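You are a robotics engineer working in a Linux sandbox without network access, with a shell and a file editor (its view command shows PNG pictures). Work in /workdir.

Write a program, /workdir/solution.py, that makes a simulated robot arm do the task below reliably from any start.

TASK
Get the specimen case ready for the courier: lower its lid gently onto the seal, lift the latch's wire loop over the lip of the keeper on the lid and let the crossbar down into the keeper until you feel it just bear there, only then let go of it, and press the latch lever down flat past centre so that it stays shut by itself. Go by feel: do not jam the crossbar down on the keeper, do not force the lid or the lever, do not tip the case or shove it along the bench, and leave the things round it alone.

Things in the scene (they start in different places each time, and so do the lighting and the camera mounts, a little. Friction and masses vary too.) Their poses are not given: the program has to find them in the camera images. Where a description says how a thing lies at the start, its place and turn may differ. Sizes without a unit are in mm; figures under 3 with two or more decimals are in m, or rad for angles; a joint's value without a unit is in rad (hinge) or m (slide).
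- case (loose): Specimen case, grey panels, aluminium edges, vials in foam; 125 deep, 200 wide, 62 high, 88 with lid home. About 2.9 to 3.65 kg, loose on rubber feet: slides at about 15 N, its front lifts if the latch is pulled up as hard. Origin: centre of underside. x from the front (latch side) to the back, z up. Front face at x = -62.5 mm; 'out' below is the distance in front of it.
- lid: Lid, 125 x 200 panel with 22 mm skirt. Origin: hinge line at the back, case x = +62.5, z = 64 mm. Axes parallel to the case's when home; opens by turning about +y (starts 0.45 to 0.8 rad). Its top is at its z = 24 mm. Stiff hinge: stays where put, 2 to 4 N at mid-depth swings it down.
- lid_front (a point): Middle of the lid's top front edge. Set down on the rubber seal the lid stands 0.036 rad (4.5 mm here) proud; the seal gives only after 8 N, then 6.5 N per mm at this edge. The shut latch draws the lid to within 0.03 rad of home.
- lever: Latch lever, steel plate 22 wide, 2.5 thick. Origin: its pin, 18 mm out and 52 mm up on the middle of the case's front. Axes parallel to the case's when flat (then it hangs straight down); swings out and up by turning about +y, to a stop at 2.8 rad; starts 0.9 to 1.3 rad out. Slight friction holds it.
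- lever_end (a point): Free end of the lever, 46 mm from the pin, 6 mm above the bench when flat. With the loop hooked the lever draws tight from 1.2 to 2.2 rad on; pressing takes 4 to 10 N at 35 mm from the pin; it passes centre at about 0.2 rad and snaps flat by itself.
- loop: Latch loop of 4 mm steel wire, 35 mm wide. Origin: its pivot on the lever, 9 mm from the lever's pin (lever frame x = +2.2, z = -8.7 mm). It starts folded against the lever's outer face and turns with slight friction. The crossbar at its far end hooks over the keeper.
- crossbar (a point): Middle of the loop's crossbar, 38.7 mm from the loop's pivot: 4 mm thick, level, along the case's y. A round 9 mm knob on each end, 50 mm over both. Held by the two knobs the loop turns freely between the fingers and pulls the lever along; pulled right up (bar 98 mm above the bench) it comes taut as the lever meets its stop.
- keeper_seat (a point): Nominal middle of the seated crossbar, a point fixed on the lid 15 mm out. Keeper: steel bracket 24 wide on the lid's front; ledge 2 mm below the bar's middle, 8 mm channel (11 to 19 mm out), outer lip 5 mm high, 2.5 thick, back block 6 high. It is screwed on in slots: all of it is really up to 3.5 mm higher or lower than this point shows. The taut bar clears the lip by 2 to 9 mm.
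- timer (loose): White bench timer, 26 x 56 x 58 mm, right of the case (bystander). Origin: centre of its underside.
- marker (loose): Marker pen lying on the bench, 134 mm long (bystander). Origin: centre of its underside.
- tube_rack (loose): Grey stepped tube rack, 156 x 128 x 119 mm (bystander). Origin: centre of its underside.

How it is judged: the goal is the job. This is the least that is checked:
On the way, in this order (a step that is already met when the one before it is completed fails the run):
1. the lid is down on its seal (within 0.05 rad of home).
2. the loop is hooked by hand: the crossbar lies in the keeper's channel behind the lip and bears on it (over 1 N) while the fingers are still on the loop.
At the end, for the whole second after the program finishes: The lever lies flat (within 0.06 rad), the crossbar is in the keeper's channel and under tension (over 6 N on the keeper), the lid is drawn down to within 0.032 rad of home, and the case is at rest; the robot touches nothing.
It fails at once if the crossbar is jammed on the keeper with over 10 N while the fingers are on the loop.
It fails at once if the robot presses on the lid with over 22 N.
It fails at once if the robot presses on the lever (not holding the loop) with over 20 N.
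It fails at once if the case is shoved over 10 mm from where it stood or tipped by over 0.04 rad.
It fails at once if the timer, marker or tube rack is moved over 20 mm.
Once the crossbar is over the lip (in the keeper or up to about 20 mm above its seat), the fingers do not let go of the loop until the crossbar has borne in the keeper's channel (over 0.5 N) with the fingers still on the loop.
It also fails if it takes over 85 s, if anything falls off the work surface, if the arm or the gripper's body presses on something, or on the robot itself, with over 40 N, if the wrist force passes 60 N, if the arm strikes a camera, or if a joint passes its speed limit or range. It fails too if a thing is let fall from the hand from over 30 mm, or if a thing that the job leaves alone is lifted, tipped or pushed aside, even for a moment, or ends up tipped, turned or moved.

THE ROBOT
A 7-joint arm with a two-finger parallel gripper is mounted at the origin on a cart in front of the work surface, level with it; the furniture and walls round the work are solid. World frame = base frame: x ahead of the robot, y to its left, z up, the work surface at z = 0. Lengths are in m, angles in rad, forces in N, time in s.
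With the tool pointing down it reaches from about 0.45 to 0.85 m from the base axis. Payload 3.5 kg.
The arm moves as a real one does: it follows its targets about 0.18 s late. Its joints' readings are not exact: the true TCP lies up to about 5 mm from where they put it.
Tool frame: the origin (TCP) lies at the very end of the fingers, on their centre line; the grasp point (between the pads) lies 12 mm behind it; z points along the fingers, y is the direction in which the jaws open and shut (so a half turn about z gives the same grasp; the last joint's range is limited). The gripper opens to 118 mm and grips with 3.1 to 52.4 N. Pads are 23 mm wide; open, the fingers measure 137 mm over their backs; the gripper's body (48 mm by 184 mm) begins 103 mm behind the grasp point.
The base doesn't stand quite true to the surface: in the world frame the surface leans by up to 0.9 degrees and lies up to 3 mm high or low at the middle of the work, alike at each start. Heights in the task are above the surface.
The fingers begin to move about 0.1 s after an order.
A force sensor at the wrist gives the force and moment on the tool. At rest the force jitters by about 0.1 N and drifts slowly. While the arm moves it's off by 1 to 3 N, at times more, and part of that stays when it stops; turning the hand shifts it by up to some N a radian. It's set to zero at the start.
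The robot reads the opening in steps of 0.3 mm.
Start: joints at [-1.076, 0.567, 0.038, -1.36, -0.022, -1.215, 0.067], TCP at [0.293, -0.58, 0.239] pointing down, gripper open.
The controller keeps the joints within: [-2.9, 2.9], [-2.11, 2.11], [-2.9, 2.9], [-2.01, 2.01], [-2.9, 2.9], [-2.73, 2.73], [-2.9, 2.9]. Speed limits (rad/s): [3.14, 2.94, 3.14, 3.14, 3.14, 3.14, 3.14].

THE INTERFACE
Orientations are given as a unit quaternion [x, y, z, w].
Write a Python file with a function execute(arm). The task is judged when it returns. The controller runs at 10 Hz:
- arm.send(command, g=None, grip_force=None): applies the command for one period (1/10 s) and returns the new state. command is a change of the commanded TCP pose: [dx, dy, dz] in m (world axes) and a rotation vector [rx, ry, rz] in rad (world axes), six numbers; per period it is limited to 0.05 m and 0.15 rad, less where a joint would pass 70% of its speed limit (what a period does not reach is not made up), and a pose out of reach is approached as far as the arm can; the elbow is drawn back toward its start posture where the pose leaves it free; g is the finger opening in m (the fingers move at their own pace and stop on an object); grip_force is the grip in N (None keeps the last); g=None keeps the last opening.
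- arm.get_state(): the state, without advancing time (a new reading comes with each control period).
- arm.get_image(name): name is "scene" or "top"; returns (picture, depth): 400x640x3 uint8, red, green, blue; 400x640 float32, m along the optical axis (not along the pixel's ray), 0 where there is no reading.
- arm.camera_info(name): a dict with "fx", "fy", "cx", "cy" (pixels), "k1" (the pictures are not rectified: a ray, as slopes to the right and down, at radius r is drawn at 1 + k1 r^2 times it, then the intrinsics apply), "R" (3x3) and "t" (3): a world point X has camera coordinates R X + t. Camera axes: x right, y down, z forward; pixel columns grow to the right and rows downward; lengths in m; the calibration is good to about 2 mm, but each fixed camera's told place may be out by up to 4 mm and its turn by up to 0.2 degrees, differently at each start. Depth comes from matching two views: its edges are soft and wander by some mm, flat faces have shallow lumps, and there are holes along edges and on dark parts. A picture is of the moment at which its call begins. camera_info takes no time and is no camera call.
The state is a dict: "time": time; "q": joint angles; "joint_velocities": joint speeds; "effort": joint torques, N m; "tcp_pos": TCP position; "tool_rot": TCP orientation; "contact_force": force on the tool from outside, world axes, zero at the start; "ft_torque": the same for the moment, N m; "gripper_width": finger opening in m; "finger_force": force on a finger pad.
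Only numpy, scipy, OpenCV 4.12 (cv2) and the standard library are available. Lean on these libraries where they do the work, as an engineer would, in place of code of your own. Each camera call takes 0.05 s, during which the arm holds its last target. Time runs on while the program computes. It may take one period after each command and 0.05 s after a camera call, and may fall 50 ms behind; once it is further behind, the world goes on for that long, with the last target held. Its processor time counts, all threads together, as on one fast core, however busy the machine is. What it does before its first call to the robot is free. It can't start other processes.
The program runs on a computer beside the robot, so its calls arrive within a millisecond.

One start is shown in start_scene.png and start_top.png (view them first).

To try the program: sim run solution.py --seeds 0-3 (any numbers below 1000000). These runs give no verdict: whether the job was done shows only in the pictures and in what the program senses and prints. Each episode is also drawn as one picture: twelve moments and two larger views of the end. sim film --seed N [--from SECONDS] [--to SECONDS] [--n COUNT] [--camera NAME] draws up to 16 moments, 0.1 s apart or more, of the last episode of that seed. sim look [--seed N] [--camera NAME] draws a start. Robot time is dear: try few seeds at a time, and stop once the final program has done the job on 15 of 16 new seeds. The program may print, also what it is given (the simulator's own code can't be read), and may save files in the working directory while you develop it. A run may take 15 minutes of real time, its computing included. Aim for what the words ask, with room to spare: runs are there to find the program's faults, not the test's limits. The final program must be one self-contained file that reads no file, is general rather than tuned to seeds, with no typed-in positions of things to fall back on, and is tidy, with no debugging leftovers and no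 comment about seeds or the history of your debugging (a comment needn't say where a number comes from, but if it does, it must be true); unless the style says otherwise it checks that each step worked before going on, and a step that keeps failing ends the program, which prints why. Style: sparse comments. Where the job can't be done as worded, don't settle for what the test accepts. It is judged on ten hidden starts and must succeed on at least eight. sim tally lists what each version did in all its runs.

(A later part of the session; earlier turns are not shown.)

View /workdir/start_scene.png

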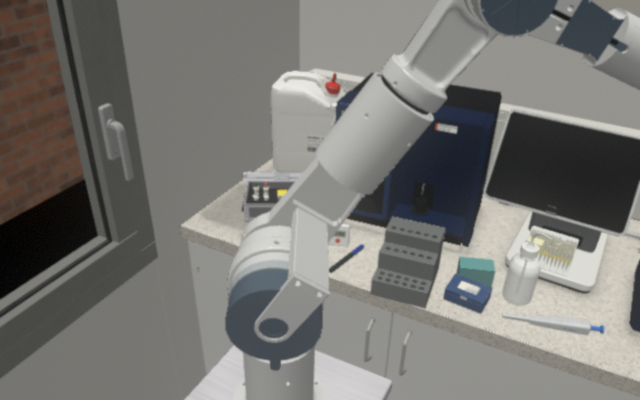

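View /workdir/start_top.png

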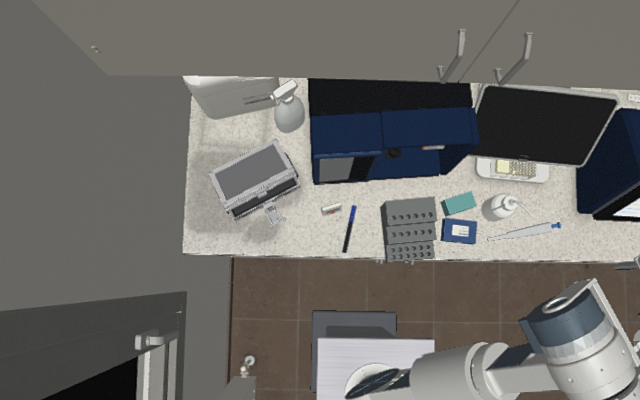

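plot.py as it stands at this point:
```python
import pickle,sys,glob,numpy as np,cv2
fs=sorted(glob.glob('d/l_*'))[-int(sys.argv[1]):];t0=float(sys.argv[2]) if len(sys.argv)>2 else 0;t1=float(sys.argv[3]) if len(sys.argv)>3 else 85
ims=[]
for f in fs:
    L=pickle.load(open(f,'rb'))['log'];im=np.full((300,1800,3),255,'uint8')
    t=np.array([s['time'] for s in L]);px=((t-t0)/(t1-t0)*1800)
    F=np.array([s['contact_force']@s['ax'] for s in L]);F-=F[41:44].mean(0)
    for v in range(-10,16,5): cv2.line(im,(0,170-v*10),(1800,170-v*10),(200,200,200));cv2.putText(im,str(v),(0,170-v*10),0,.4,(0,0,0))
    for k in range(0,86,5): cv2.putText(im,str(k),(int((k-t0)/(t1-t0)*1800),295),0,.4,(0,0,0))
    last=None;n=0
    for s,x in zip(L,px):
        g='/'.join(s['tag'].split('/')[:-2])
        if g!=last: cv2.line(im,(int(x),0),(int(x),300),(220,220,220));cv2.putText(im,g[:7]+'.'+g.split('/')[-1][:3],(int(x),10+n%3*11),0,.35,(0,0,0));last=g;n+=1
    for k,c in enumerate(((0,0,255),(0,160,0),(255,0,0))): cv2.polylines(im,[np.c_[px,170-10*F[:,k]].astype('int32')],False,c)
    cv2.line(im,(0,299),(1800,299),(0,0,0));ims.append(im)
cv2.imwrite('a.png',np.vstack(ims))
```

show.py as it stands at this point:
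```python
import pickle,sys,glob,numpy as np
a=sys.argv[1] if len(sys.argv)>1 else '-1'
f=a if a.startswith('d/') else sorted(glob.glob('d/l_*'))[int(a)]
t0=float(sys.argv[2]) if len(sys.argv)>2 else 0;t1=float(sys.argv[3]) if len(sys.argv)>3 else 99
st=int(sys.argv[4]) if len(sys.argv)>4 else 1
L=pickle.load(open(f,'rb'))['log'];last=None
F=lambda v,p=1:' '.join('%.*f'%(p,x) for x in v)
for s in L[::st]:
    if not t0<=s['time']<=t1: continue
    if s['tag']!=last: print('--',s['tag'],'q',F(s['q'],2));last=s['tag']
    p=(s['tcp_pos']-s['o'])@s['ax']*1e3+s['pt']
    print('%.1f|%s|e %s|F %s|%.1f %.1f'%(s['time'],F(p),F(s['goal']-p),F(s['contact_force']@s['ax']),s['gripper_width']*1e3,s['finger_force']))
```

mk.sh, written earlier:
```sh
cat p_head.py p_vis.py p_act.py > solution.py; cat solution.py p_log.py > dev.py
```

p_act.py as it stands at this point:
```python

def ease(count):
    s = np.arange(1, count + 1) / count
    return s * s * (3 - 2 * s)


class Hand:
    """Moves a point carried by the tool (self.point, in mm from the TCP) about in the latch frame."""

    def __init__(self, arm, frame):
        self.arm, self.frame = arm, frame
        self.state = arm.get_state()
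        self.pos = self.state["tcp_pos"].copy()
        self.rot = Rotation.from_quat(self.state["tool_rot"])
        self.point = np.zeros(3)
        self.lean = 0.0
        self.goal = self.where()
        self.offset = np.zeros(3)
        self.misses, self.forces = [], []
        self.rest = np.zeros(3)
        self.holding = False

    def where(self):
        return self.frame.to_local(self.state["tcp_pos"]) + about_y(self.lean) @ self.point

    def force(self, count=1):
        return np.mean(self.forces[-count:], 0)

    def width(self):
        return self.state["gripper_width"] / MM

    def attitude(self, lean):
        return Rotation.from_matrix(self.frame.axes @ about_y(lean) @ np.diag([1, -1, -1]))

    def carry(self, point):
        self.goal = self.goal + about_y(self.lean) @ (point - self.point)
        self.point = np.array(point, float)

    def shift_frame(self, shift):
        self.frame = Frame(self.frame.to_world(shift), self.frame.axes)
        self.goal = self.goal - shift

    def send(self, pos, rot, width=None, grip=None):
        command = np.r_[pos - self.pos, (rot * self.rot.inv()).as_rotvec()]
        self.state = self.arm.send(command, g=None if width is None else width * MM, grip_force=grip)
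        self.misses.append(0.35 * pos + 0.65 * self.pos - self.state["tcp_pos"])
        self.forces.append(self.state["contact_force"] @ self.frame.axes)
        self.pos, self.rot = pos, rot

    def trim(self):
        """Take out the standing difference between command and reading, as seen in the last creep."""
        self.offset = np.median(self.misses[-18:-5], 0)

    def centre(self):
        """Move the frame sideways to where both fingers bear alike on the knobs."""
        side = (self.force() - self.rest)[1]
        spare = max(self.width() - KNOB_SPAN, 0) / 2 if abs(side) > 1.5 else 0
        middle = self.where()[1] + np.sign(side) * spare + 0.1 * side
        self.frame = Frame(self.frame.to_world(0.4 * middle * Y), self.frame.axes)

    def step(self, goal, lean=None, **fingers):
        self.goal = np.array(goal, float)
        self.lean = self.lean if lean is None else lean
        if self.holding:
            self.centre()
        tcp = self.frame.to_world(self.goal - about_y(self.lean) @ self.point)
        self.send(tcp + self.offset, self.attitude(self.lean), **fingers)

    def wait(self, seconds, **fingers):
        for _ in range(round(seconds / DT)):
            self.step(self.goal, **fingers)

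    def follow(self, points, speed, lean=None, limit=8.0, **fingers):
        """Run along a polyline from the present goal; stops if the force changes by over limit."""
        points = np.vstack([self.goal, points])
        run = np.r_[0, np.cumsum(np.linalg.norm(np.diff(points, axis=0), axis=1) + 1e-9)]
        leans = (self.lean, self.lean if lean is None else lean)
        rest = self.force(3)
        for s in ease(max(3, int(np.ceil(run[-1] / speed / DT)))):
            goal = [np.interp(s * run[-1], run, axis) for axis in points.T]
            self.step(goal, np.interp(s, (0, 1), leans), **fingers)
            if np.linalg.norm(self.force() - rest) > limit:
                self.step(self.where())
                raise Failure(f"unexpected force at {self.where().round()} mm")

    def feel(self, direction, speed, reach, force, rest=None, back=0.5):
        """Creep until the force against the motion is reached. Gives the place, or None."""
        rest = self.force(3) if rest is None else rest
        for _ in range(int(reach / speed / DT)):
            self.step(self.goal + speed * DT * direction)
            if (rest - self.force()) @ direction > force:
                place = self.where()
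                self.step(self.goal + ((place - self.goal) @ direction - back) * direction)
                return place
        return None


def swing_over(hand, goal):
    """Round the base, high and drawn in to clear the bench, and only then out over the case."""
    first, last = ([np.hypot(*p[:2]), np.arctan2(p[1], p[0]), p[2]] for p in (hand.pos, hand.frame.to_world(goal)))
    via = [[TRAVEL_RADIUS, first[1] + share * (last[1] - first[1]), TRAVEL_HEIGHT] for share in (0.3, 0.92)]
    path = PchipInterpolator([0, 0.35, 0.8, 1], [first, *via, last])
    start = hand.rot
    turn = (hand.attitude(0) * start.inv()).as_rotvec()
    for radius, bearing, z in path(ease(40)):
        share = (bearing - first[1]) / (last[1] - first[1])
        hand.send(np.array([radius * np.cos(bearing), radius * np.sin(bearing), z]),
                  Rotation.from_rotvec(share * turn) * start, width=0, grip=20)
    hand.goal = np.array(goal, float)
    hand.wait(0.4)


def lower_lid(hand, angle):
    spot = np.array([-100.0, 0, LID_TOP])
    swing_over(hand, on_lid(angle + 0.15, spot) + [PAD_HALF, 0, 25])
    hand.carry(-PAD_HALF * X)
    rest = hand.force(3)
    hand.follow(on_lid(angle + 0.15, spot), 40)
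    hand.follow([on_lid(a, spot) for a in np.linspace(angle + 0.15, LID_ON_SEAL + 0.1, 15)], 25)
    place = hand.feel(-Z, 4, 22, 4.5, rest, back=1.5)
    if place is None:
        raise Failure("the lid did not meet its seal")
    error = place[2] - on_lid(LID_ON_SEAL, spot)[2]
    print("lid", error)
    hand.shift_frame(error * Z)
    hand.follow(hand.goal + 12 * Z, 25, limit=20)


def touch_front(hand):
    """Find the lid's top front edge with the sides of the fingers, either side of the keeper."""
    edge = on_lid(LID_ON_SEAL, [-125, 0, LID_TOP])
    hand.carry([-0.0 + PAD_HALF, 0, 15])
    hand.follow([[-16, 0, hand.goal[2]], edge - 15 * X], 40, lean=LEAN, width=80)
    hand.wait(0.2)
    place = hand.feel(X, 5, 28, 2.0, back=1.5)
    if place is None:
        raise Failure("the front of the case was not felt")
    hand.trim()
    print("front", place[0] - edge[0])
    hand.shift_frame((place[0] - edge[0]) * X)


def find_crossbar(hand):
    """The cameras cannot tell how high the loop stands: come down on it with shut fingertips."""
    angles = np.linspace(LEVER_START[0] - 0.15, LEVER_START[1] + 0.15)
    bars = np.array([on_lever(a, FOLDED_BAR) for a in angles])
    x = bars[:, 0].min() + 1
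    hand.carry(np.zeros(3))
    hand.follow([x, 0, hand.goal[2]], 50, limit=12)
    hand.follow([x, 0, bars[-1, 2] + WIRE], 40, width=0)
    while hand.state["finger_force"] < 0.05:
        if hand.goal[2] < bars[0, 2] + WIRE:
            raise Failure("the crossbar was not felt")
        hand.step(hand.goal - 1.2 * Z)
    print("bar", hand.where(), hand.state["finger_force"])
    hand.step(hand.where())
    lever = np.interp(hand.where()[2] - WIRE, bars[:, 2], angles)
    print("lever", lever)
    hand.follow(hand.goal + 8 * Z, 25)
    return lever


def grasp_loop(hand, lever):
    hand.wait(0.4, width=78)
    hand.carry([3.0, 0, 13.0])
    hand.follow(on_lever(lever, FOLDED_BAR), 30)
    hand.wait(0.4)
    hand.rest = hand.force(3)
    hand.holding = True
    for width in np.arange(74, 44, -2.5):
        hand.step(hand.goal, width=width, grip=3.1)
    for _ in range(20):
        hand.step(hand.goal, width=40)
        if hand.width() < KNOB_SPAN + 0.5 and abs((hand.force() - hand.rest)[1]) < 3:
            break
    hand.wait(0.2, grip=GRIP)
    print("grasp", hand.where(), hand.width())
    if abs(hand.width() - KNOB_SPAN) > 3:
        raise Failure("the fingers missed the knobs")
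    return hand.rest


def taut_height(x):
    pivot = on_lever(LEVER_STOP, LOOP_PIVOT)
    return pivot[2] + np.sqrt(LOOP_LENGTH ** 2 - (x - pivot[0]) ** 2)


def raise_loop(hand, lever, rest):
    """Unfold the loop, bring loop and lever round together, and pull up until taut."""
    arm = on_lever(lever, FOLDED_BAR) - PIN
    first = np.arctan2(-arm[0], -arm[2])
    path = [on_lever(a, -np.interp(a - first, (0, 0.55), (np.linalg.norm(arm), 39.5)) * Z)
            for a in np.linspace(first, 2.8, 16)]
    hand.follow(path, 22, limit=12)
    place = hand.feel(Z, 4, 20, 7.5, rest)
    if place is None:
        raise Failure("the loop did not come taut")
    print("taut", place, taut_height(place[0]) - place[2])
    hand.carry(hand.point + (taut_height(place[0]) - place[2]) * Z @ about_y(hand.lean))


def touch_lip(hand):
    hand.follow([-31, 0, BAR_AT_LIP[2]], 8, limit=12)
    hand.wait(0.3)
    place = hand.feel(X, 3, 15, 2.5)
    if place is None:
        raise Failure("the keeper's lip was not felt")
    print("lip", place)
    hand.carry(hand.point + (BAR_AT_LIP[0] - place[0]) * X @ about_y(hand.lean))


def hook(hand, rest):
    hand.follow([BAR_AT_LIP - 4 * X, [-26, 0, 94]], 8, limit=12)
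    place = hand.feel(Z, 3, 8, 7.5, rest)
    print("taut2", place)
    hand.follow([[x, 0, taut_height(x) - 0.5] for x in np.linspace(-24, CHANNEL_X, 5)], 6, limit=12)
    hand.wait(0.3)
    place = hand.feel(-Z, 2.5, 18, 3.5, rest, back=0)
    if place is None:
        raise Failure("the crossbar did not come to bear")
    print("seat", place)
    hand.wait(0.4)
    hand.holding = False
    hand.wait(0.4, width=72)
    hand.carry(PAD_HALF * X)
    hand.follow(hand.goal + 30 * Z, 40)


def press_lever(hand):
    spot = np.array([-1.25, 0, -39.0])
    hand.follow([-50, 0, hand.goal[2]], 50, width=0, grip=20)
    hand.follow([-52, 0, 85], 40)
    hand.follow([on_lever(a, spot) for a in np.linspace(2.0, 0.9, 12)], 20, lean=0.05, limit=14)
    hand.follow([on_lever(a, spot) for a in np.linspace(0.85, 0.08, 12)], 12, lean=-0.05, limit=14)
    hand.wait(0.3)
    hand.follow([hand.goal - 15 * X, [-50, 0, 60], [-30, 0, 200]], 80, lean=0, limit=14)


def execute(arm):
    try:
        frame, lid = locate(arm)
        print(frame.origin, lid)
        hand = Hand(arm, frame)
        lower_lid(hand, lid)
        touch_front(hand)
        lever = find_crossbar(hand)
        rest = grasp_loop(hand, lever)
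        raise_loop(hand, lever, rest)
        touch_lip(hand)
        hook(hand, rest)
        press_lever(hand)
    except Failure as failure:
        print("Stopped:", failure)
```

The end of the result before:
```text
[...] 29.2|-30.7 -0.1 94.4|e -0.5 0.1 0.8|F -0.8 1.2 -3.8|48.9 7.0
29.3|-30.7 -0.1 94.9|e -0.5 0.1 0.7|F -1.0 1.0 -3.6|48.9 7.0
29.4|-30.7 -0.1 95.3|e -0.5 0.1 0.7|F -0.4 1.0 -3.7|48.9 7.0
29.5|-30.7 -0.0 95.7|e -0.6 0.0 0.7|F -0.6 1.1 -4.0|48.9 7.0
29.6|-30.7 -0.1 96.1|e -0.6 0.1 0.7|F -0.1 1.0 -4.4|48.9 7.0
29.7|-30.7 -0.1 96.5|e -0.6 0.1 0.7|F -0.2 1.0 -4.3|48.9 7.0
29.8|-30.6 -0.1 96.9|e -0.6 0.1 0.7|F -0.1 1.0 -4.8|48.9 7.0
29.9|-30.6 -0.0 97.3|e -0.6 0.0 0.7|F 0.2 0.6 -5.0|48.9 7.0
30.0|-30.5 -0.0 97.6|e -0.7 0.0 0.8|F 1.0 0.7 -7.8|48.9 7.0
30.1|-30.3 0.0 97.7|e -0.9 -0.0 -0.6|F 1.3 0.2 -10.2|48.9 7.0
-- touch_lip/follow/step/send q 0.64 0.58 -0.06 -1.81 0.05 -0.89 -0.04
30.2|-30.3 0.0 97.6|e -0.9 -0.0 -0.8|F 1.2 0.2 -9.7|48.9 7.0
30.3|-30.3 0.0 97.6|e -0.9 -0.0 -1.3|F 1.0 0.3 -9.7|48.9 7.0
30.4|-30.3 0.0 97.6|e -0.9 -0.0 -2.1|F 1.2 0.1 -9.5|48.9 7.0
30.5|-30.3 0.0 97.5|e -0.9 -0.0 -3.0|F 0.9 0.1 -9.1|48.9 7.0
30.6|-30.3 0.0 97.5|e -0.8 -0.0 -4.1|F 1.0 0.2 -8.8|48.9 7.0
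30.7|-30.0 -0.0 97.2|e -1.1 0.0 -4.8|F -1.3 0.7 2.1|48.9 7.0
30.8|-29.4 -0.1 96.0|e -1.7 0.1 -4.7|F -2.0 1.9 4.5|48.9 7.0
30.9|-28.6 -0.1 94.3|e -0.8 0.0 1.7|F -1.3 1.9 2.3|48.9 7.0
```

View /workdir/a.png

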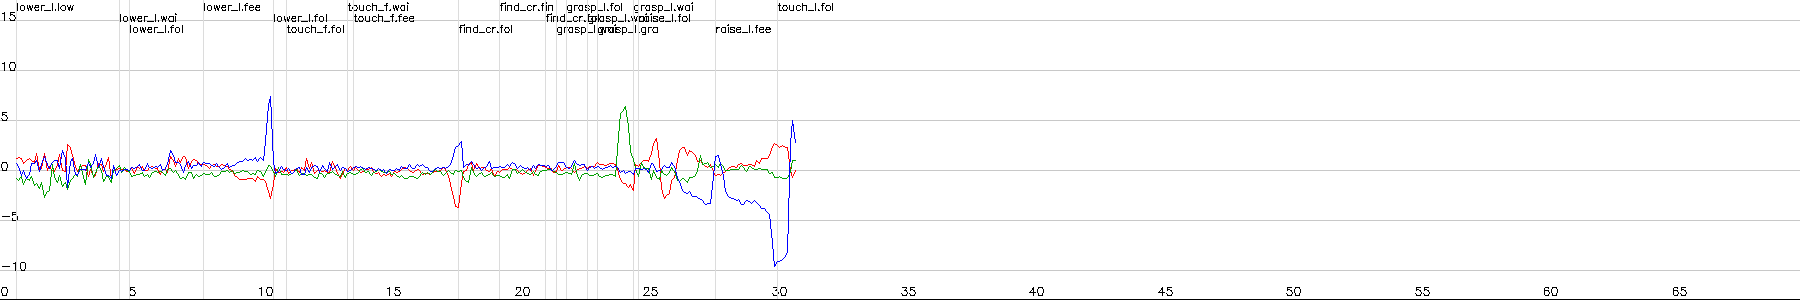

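```bash
cd /workdir; cat > p_act.py <<'E'

def ease(count):
    s = np.arange(1, count + 1) / count
    return s * s * (3 - 2 * s)


class Hand:
    """Moves a point carried by the tool (self.point, in mm from the TCP) about in the latch frame."""

    def __init__(self, arm, frame):
        self.arm, self.frame = arm, frame
        self.state = arm.get_state()
        self.pos = self.state["tcp_pos"].copy()
        self.rot = Rotation.from_quat(self.state["tool_rot"])
        self.point = np.zeros(3)
        self.lean = 0.0
        self.goal = self.where()
        self.offset = np.zeros(3)
        self.rest = np.zeros(3)
        self.misses, self.readings = [], []
        self.holding = False

    def where(self):
        return self.frame.to_local(self.state["tcp_pos"]) + about_y(self.lean) @ self.point

    def force(self, count=1):
        return np.mean(self.readings[-count:], 0) - self.rest

    def width(self):
        return self.state["gripper_width"] / MM

    def attitude(self, lean):
        return Rotation.from_matrix(self.frame.axes @ about_y(lean) @ np.diag([1, -1, -1]))

    def carry(self, point):
        self.goal = self.goal + about_y(self.lean) @ (point - self.point)
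        self.point = np.array(point, float)

    def shift_frame(self, shift):
        self.frame = Frame(self.frame.to_world(shift), self.frame.axes)
        self.goal = self.goal - shift

    def tare(self):
        self.wait(0.4)
        self.rest = np.mean(self.readings[-3:], 0)

    def trim(self):
        """Take out the standing difference between command and reading, as seen in the last creep."""
        self.offset = np.median(self.misses[-18:-5], 0)

    def centre(self):
        """Move the frame sideways to where both fingers bear alike on the knobs."""
        side = self.force()[1]
        spare = max(self.width() - KNOB_SPAN, 0) / 2 if abs(side) > 1.5 else 0
        middle = self.where()[1] + np.sign(side) * spare + 0.1 * side
        self.frame = Frame(self.frame.to_world(0.4 * middle * Y), self.frame.axes)

    def send(self, pos, rot, width=None, grip=None):
        command = np.r_[pos - self.pos, (rot * self.rot.inv()).as_rotvec()]
        self.state = self.arm.send(command, g=None if width is None else width * MM, grip_force=grip)
        self.misses.append(0.35 * pos + 0.65 * self.pos - self.state["tcp_pos"])
        self.readings.append(self.state["contact_force"] @ self.frame.axes)
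        self.pos, self.rot = pos, rot

    def step(self, goal, lean=None, **fingers):
        self.goal = np.array(goal, float)
        self.lean = self.lean if lean is None else lean
        if self.holding:
            self.centre()
        tcp = self.frame.to_world(self.goal - about_y(self.lean) @ self.point)
        self.send(tcp + self.offset, self.attitude(self.lean), **fingers)

    def wait(self, seconds, **fingers):
        for _ in range(round(seconds / DT)):
            self.step(self.goal, **fingers)

    def follow(self, points, speed, lean=None, limit=13.0, **fingers):
        """Run along a polyline from the present goal, unless the force passes the limit."""
        points = np.vstack([self.goal, points])
        run = np.r_[0, np.cumsum(np.linalg.norm(np.diff(points, axis=0), axis=1) + 1e-9)]
        leans = (self.lean, self.lean if lean is None else lean)
        limit = max(limit, np.linalg.norm(self.force()) + 3)
        for s in ease(max(3, int(np.ceil(run[-1] / speed / DT)))):
            goal = [np.interp(s * run[-1], run, axis) for axis in points.T]
            self.step(goal, np.interp(s, (0, 1), leans), **fingers)
            if np.linalg.norm(self.force()[::2]) > limit:
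                self.step(self.where())
                raise Failure(f"unexpected force at {self.where().round()} mm")

    def feel(self, direction, speed, reach, force, back=0.5):
        """Creep until the force against the motion is reached. Gives the place, or None."""
        for _ in range(int(reach / speed / DT)):
            self.step(self.goal + speed * DT * direction)
            if -self.force() @ direction > force:
                place = self.where()
                self.step(self.goal + ((place - self.goal) @ direction - back) * direction)
                return place
        return None


def swing_over(hand, goal):
    """Round the base, high and drawn in to clear the bench, and only then out over the case."""
    first, last = ([np.hypot(*p[:2]), np.arctan2(p[1], p[0]), p[2]] for p in (hand.pos, hand.frame.to_world(goal)))
    via = [[TRAVEL_RADIUS, first[1] + share * (last[1] - first[1]), TRAVEL_HEIGHT] for share in (0.3, 0.92)]
    path = PchipInterpolator([0, 0.35, 0.8, 1], [first, *via, last])
    start = hand.rot
    turn = (hand.attitude(0) * start.inv()).as_rotvec()
    for radius, bearing, z in path(ease(40)):
        share = (bearing - first[1]) / (last[1] - first[1])
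        hand.send(np.array([radius * np.cos(bearing), radius * np.sin(bearing), z]),
                  Rotation.from_rotvec(share * turn) * start, width=0, grip=20)
    hand.goal = np.array(goal, float)
    hand.wait(0.2)
    hand.tare()


def lower_lid(hand, angle):
    spot = np.array([-100.0, 0, LID_TOP])
    swing_over(hand, on_lid(angle + 0.15, spot) + [PAD_HALF, 0, 25])
    hand.carry(-PAD_HALF * X)
    hand.follow(on_lid(angle + 0.15, spot), 40)
    hand.follow([on_lid(a, spot) for a in np.linspace(angle + 0.15, LID_ON_SEAL + 0.1, 15)], 25)
    place = hand.feel(-Z, 4, 22, 4.5, back=1.5)
    if place is None:
        raise Failure("the lid did not meet its seal")
    error = place[2] - on_lid(LID_ON_SEAL, spot)[2]
    print("lid", error)
    hand.shift_frame(error * Z)
    hand.follow(hand.goal + 14 * Z, 25)


def touch_front(hand):
    """Find the lid's top front edge with the sides of the fingers, either side of the keeper."""
    edge = on_lid(LID_ON_SEAL, [-125, 0, LID_TOP])
    hand.carry([PAD_HALF, 0, 15])
    hand.follow([[-16, 0, hand.goal[2]], edge - 15 * X], 40, lean=LEAN, width=80)
    hand.tare()
    place = hand.feel(X, 5, 28, 2.0, back=1.5)
    if place is None:
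        raise Failure("the front of the case was not felt")
    hand.trim()
    print("front", place[0] - edge[0], hand.offset @ hand.frame.axes / MM)
    hand.shift_frame((place[0] - edge[0]) * X)


def find_crossbar(hand):
    """The camera cannot tell how high the loop stands: come down on it with shut fingertips."""
    angles = np.linspace(LEVER_START[1] + 0.35, LEVER_START[0] - 0.12, 35)
    tops = np.array([on_lever(a, FOLDED_BAR) + WIRE * Z for a in angles])
    hand.carry(np.zeros(3))
    hand.follow([tops[0, 0], 0, hand.goal[2]], 50)
    hand.follow(tops[0], 35, width=0)
    for top in tops:
        hand.step(top)
        if hand.state["finger_force"] > 0.05:
            break
    else:
        raise Failure("the crossbar was not felt")
    print("bar", hand.where(), hand.state["finger_force"])
    hand.step(hand.where())
    lever = np.interp(-hand.where()[2], -tops[:, 2], angles)
    print("lever", lever)
    hand.follow(hand.goal + 8 * Z, 25)
    return lever


def grasp_loop(hand, lever):
    hand.wait(0.4, width=78)
    hand.carry([3.0, 0, 13.0])
    hand.follow(on_lever(lever, FOLDED_BAR), 25)
    hand.tare()
    hand.holding = True
    for width in np.arange(74, 44, -2.5):
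        hand.step(hand.goal, width=width, grip=3.1)
    for _ in range(20):
        hand.step(hand.goal, width=40)
        if hand.width() < KNOB_SPAN + 0.5 and abs(hand.force()[1]) < 3:
            break
    hand.wait(0.2, grip=GRIP)
    print("grasp", hand.where(), hand.width())
    if abs(hand.width() - KNOB_SPAN) > 3:
        raise Failure("the fingers missed the knobs")


def taut_height(x):
    pivot = on_lever(LEVER_STOP, LOOP_PIVOT)
    return pivot[2] + np.sqrt(LOOP_LENGTH ** 2 - (x - pivot[0]) ** 2)


def pull_taut(hand):
    """The taut loop has a known height, which tells where the crossbar sits in the fingers."""
    place = hand.feel(Z, 3.5, 18, 7.5)
    if place is None:
        raise Failure("the loop did not come taut")
    print("taut", place, taut_height(place[0]) - place[2])
    hand.carry(hand.point + (taut_height(place[0]) - place[2]) * Z @ about_y(hand.lean))


def raise_loop(hand, lever):
    """Spiral in towards the pin, where loop and lever have play, and round to the top."""
    arm = on_lever(lever, FOLDED_BAR) - PIN
    first = np.arctan2(-arm[0], -arm[2])
    hand.follow([on_lever(a, -np.interp(a - first, (0, 0.65), (np.linalg.norm(arm), 41.0)) * Z)
                 for a in np.linspace(first, 2.82, 16)], 18)
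    pull_taut(hand)


def touch_lip(hand):
    hand.follow([-31, 0, BAR_AT_LIP[2]], 7)
    hand.wait(0.3)
    place = hand.feel(X, 3, 15, 2.5)
    if place is None:
        raise Failure("the keeper's lip was not felt")
    print("lip", place)
    hand.carry(hand.point + (BAR_AT_LIP[0] - place[0]) * X @ about_y(hand.lean))


def hook(hand):
    hand.follow([BAR_AT_LIP - 5 * X, [-27, 0, 94]], 8)
    pull_taut(hand)
    hand.follow([[x, 0, taut_height(x) - 0.4] for x in np.linspace(-24, CHANNEL_X, 5)], 6)
    hand.wait(0.3)
    place = hand.feel(-Z, 2.5, 18, 6.5, back=0)
    if place is None:
        raise Failure("the crossbar did not come to bear")
    print("seat", place)
    hand.wait(0.4)
    hand.holding = False
    hand.wait(0.4, width=72)
    hand.carry(PAD_HALF * X)
    hand.follow(hand.goal + 30 * Z, 40)


def press_lever(hand):
    spot = np.array([-1.25, 0, -39.0])
    hand.follow([-50, 0, hand.goal[2]], 50, width=0, grip=20)
    hand.follow([-52, 0, 85], 40)
    hand.follow([on_lever(a, spot) for a in np.linspace(2.0, 0.9, 12)], 20, lean=0.05, limit=14)
    hand.follow([on_lever(a, spot) for a in np.linspace(0.85, 0.08, 12)], 12, lean=-0.05, limit=14)
    hand.wait(0.3)
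    hand.follow([hand.goal - 15 * X, [-50, 0, 60], [-30, 0, 200]], 80, lean=0, limit=14)


def execute(arm):
    try:
        frame, lid = locate(arm)
        print(frame.origin, lid)
        hand = Hand(arm, frame)
        lower_lid(hand, lid)
        touch_front(hand)
        lever = find_crossbar(hand)
        grasp_loop(hand, lever)
        raise_loop(hand, lever)
        touch_lip(hand)
        hook(hand)
        press_lever(hand)
    except Failure as failure:
        print("Stopped:", failure)
E
sed -i 's/^GRIP = .*/GRIP = 8.0/; s/^FOLDED_BAR.*/FOLDED_BAR = np.array([-3.3, 0.0, -47.0])/' p_head.py
sh mk.sh; sim run dev.py --seeds 3; python3 plot.py 1 0 70;python3 show.py -1 30 66
```

View /workdir/a.png

```text
seed 3: ran (41.83 s, 0.13 s of it while the program computed)
  peaks (forces smoothed over 0.04 s; joint_speed as a share of its limit): {'wrist_N': 14.92, 'joint_speed': 0.23}
  printed:
    [0.45962955 0.27331617 0.00497802] 0.4969080691894948
    lid 1.1049686170603366
    front 3.025026738456125 [ 0.68948448  0.17197249 -0.79733237]
    bar [-63.00355796  -0.1203825   41.40467526] 0.058178091421723366
    lever 1.2052908512618268
    grasp [-6.26489909e+01 -6.20676823e-02  3.80174654e+01] 48.906000000000006
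    taut [-3.02124676e+01 -6.76562985e-02  9.85043586e+01] -1.024440640685981
    lip [-23.05505223  -0.12009839  87.70789368]
    taut [-2.63378276e+01 -3.14056801e-02  9.83229474e+01] -0.3079001690108498
    Stopped: unexpected force at [-25.  -0.  99.] mm
    d/l_1799215173367.pkl
seed 3 drawn, picture: /workdir/pics/film_13_3.png
1 run
-- raise_loop/pull_taut/feel/step/send q 0.64 0.59 -0.06 -1.81 0.05 -0.87 -0.04
30.0|-30.4 -0.2 91.2|e -0.5 0.2 0.7|F -0.9 2.8 -0.3|48.9 8.0
30.1|-30.5 -0.2 91.3|e -0.5 0.2 1.0|F -0.8 2.4 -1.8|48.9 8.0
30.2|-30.6 -0.2 91.3|e -0.4 0.2 1.3|F -0.8 2.3 -2.7|48.9 8.0
30.3|-30.7 -0.2 91.4|e -0.2 0.2 1.6|F -0.9 2.1 -3.1|48.9 8.0
30.4|-30.8 -0.2 91.5|e -0.1 0.2 1.8|F -0.6 1.9 -3.2|48.9 8.0
30.5|-30.9 -0.1 91.6|e -0.0 0.1 2.1|F -0.9 2.1 -3.2|48.9 8.0
30.6|-31.0 -0.1 91.7|e 0.0 0.1 2.4|F -0.7 2.2 -3.1|48.9 8.0
30.7|-30.9 -0.1 92.2|e -0.0 0.1 2.2|F -0.6 1.9 -3.2|48.9 8.0
30.8|-30.7 -0.1 93.3|e -0.3 0.1 1.5|F -0.9 2.4 -3.0|48.9 8.0
30.9|-30.5 -0.1 94.1|e -0.5 0.1 1.0|F -0.8 2.2 -3.2|48.9 8.0
31.0|-30.4 -0.2 94.6|e -0.5 0.2 0.8|F -0.7 2.3 -3.1|48.9 8.0
31.1|-30.4 -0.2 95.1|e -0.6 0.2 0.7|F -0.7 1.9 -3.2|48.9 8.0
31.2|-30.4 -0.1 95.5|e -0.6 0.1 0.7|F -0.7 2.0 -3.5|48.9 8.0
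31.3|-30.4 -0.1 95.8|e -0.6 0.1 0.7|F -0.6 1.8 -3.9|48.9 8.0
31.4|-30.4 -0.1 96.2|e -0.6 0.1 0.7|F -0.6 2.0 -3.9|48.9 8.0
31.5|-30.4 -0.1 96.5|e -0.6 0.1 0.7|F -0.5 2.2 -4.0|48.9 8.0
31.6|-30.4 -0.1 96.9|e -0.6 0.1 0.7|F -0.4 2.0 -4.2|48.9 8.0
31.7|-30.4 -0.1 97.2|e -0.6 0.1 0.7|F -0.8 1.6 -4.4|48.9 8.0
31.8|-30.3 -0.1 97.6|e -0.6 0.1 0.7|F -0.5 1.7 -4.8|48.9 8.0
31.9|-30.3 -0.1 97.9|e -0.6 0.1 0.7|F -0.6 1.5 -5.2|48.9 8.0
32.0|-30.3 -0.1 98.3|e -0.6 0.1 0.7|F -0.3 1.5 -5.2|48.9 8.0
32.1|-30.2 -0.1 98.5|e -0.7 0.1 0.8|F 0.3 1.4 -8.5|48.9 8.0
32.2|-30.1 -0.1 98.6|e -0.9 0.1 -0.6|F 1.1 1.3 -10.6|48.9 8.0
-- touch_lip/follow/step/send q 0.64 0.58 -0.06 -1.80 0.05 -0.89 -0.04
32.3|-30.1 -0.1 97.6|e -0.9 0.1 -0.7|F 0.8 1.5 -10.2|48.9 8.0
32.4|-30.1 -0.1 97.6|e -0.9 0.1 -1.1|F 0.8 1.5 -10.2|48.9 8.0
32.5|-30.1 -0.1 97.6|e -0.9 0.1 -1.7|F 0.6 1.4 -9.6|48.9 8.0
32.6|-30.1 -0.1 97.6|e -0.9 0.1 -2.4|F 0.7 1.3 -9.4|48.9 8.0
32.7|-30.1 -0.1 97.6|e -0.9 0.1 -3.3|F 0.7 1.4 -9.2|48.9 8.0
32.8|-29.7 -0.1 97.5|e -1.3 0.1 -4.2|F -0.1 1.7 -6.0|48.9 8.0
32.9|-29.5 -0.1 96.9|e -1.5 0.1 -4.5|F -1.9 2.0 4.3|48.9 8.0
33.0|-28.5 -0.2 95.5|e -2.5 0.2 -4.1|F -1.5 3.2 2.9|48.9 8.0
33.1|-27.9 -0.1 93.9|e -3.1 0.1 -3.4|F -1.3 2.1 2.9|48.9 8.0
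33.2|-29.1 -0.1 92.0|e -1.9 0.1 -2.4|F -1.4 1.0 1.6|48.9 8.0
33.3|-29.8 -0.2 90.6|e -1.2 0.2 -1.7|F -1.6 1.9 1.7|48.9 8.0
33.4|-30.0 -0.1 89.6|e -1.0 0.1 -1.3|F -1.6 1.4 1.2|48.9 8.0
33.5|-30.2 -0.1 88.8|e -0.8 0.1 -0.9|F -1.7 2.1 1.4|48.9 8.0
33.6|-30.3 -0.1 88.3|e -0.7 0.1 -0.5|F -1.5 2.7 0.9|48.9 8.0
-- touch_lip/wait/step/send q 0.64 0.59 -0.05 -1.81 0.05 -0.87 -0.04
33.7|-30.3 -0.2 87.9|e -0.7 0.2 -0.1|F -1.5 2.7 1.0|48.9 8.0
33.8|-30.4 -0.2 87.8|e -0.6 0.2 -0.0|F -1.4 2.5 1.0|48.9 8.0
33.9|-30.4 -0.2 87.8|e -0.6 0.2 0.0|F -1.5 2.5 1.0|48.9 8.0
-- touch_lip/feel/step/send q 0.64 0.59 -0.05 -1.81 0.05 -0.87 -0.04
34.0|-30.4 -0.1 87.8|e -0.3 0.1 0.0|F -1.4 2.2 0.9|48.9 8.0
34.1|-30.4 -0.1 87.8|e -0.0 0.1 0.0|F -1.5 1.9 0.7|48.9 8.0
34.2|-30.4 -0.1 87.8|e 0.3 0.1 0.0|F -1.4 1.3 1.2|48.9 8.0
34.3|-30.5 -0.1 87.4|e 0.7 0.1 0.4|F -1.0 1.3 1.2|48.9 8.0
34.4|-30.6 -0.1 87.0|e 1.1 0.1 0.8|F -1.5 1.9 1.2|48.9 8.0
34.5|-30.7 -0.1 86.8|e 1.5 0.1 1.0|F -0.9 1.9 1.0|48.9 8.0
34.6|-30.7 -0.1 86.7|e 1.8 0.1 1.1|F -1.3 1.7 1.0|48.9 8.0
34.7|-30.2 -0.2 86.7|e 1.6 0.2 1.1|F -1.3 2.0 -0.8|48.9 8.0
34.8|-28.8 -0.1 86.9|e 0.5 0.1 0.9|F -1.1 1.6 -2.3|48.9 8.0
34.9|-27.8 -0.1 87.1|e -0.2 0.1 0.7|F -1.2 1.1 -2.1|48.9 8.0
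35.0|-27.5 -0.0 87.3|e -0.2 0.0 0.5|F -1.2 0.8 -3.8|48.9 8.0
35.1|-27.3 -0.1 87.5|e -0.1 0.1 0.3|F -1.2 1.5 -3.4|48.9 8.0
35.2|-27.0 -0.1 87.6|e -0.1 0.1 0.2|F -1.3 1.6 -3.5|48.9 8.0
35.3|-26.7 -0.1 87.6|e -0.1 0.1 0.2|F -1.3 1.7 -3.4|48.9 8.0
35.4|-26.4 -0.1 87.7|e -0.1 0.1 0.1|F -1.5 1.6 -3.1|48.9 8.0
35.5|-26.2 -0.1 87.7|e -0.0 0.1 0.1|F -1.6 1.7 -2.6|48.9 8.0
35.6|-25.8 -0.1 87.8|e -0.1 0.1 0.0|F -1.6 1.4 -2.1|48.9 8.0
35.7|-25.5 -0.1 87.8|e -0.1 0.1 -0.0|F -1.3 1.2 -2.0|48.9 8.0
35.8|-25.2 -0.0 87.8|e -0.1 0.0 -0.0|F -1.3 0.9 -1.9|48.9 8.0
35.9|-24.9 -0.0 87.8|e -0.1 0.0 0.0|F -1.5 1.4 -1.9|48.9 8.0
36.0|-24.6 -0.1 87.8|e -0.1 0.1 0.0|F -1.5 1.9 -2.1|48.9 8.0
36.1|-24.3 -0.1 87.7|e -0.1 0.1 0.1|F -1.5 1.7 -2.1|48.9 8.0
36.2|-24.1 -0.1 87.7|e -0.0 0.1 0.1|F -1.7 1.8 -2.2|48.9 8.0
36.3|-23.8 -0.1 87.7|e -0.0 0.1 0.1|F -1.7 1.8 -2.2|48.9 8.0
36.4|-23.5 -0.1 87.7|e -0.0 0.1 0.1|F -1.9 2.5 -2.2|48.9 8.0
36.5|-23.3 -0.1 87.7|e 0.1 0.1 0.1|F -2.1 2.0 -2.1|48.9 8.0
36.6|-23.2 -0.1 87.7|e 0.3 0.1 0.1|F -2.7 1.9 -1.4|48.9 8.0
36.7|-23.2 -0.1 87.7|e 0.6 0.1 0.1|F -3.6 2.0 -1.1|48.9 8.0
36.8|-23.1 -0.1 87.7|e 0.8 0.1 0.1|F -4.9 2.2 -0.4|48.9 8.0
36.9|-23.0 -0.1 87.7|e -0.6 0.1 0.1|F -5.8 2.2 0.3|48.9 8.0
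-- hook/follow/step/send q 0.63 0.60 -0.05 -1.79 0.04 -0.88 -0.03
37.0|-22.7 -0.1 87.7|e -0.7 0.1 0.1|F -5.6 2.2 0.3|48.9 8.0
37.1|-22.7 -0.1 87.7|e -1.2 0.1 0.1|F -5.6 2.1 0.2|48.9 8.0
37.2|-22.7 -0.1 87.7|e -1.8 0.1 0.1|F -5.7 2.2 0.0|48.9 8.0
37.3|-22.7 -0.1 87.7|e -2.7 0.1 0.1|F -5.7 2.2 0.1|48.9 8.0
37.4|-22.9 -0.2 87.4|e -3.5 0.2 0.4|F -4.4 2.0 3.8|48.9 8.0
37.5|-23.3 -0.2 86.8|e -4.3 0.2 1.0|F -0.9 2.8 1.0|48.9 8.0
37.6|-24.7 -0.2 87.0|e -3.0 0.2 1.6|F -1.0 2.4 -3.2|48.9 8.0
37.7|-25.9 -0.2 87.6|e -1.6 0.2 2.2|F -1.3 2.4 -3.8|48.9 8.0
37.8|-25.7 -0.2 88.6|e -1.7 0.2 2.3|F -1.4 2.2 -3.7|48.9 8.0
37.9|-25.3 -0.1 89.6|e -2.0 0.1 2.3|F -1.0 2.6 -3.7|48.9 8.0
38.0|-26.0 -0.1 90.5|e -1.2 0.1 2.3|F -1.5 1.8 -3.3|48.9 8.0
38.1|-27.0 -0.1 91.3|e -0.1 0.1 2.1|F -1.1 1.2 -3.5|48.9 8.0
38.2|-27.8 -0.0 92.0|e 0.8 0.0 1.9|F -1.3 0.4 -3.3|48.9 8.0
38.3|-28.3 0.0 92.4|e 1.3 -0.0 1.6|F -1.1 0.4 -3.4|48.9 8.0
-- hook/pull_taut/feel/step/send q 0.63 0.59 -0.05 -1.80 0.04 -0.89 -0.03
38.4|-28.7 0.0 92.7|e 1.7 -0.0 1.6|F -1.2 0.2 -3.5|48.9 8.0
38.5|-27.8 0.0 93.3|e 0.8 -0.0 1.4|F -1.1 -0.4 -3.2|48.9 8.0
38.6|-27.2 0.1 94.0|e 0.2 -0.1 1.1|F -1.2 -0.3 -3.3|48.9 8.0
38.7|-26.9 0.1 94.5|e -0.1 -0.1 0.9|F -0.7 -0.3 -3.6|48.9 8.0
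38.8|-26.7 0.1 94.9|e -0.3 -0.1 0.8|F -1.1 -0.3 -3.6|48.9 8.0
38.9|-26.5 0.0 95.3|e -0.5 -0.0 0.8|F -1.5 0.9 -3.8|48.9 8.0
39.0|-26.5 0.0 95.7|e -0.5 -0.0 0.7|F -0.9 0.8 -3.5|48.9 8.0
39.1|-26.4 0.0 96.1|e -0.6 -0.0 0.7|F -0.7 0.5 -3.4|48.9 8.0
39.2|-26.4 0.0 96.4|e -0.6 -0.0 0.7|F -0.9 0.5 -3.9|48.9 8.0
39.3|-26.4 0.0 96.8|e -0.6 -0.0 0.7|F -0.8 0.6 -4.0|48.9 8.0
39.4|-26.4 -0.1 97.1|e -0.6 0.1 0.7|F -0.8 1.1 -4.1|48.9 8.0
39.5|-26.4 -0.0 97.5|e -0.6 0.0 0.7|F -0.8 1.5 -4.4|48.9 8.0
39.6|-26.4 -0.0 97.8|e -0.6 0.0 0.7|F -0.6 1.0 -4.6|48.9 8.0
39.7|-26.4 -0.2 98.2|e -0.6 0.2 0.7|F -0.6 2.9 -6.1|48.9 8.0
39.8|-26.3 -0.0 98.3|e -0.7 0.0 0.9|F -0.1 1.0 -9.7|48.9 8.0
39.9|-26.3 -0.0 98.4|e -0.7 0.0 -0.6|F 0.1 0.8 -11.5|48.9 8.0
-- hook/follow/step/send q 0.63 0.58 -0.05 -1.80 0.04 -0.90 -0.03
40.0|-26.3 -0.0 98.1|e -0.6 0.0 -0.6|F 0.1 0.8 -11.2|48.9 8.0
40.1|-26.3 -0.1 98.1|e -0.4 0.1 -0.6|F 0.2 1.7 -11.8|48.9 8.0
40.2|-26.3 -0.1 98.1|e -0.1 0.1 -0.6|F 0.2 2.0 -11.7|48.9 8.0
40.3|-26.3 -0.1 98.1|e 0.4 0.1 -0.5|F -0.2 1.6 -12.2|48.9 8.0
40.4|-25.3 -0.1 98.5|e -0.1 0.1 -0.9|F 0.4 1.5 -14.7|48.9 8.0
40.5|-24.5 -0.1 98.8|e -0.7 -0.0 -0.3|F 0.2 1.4 -14.6|48.9 8.0
```

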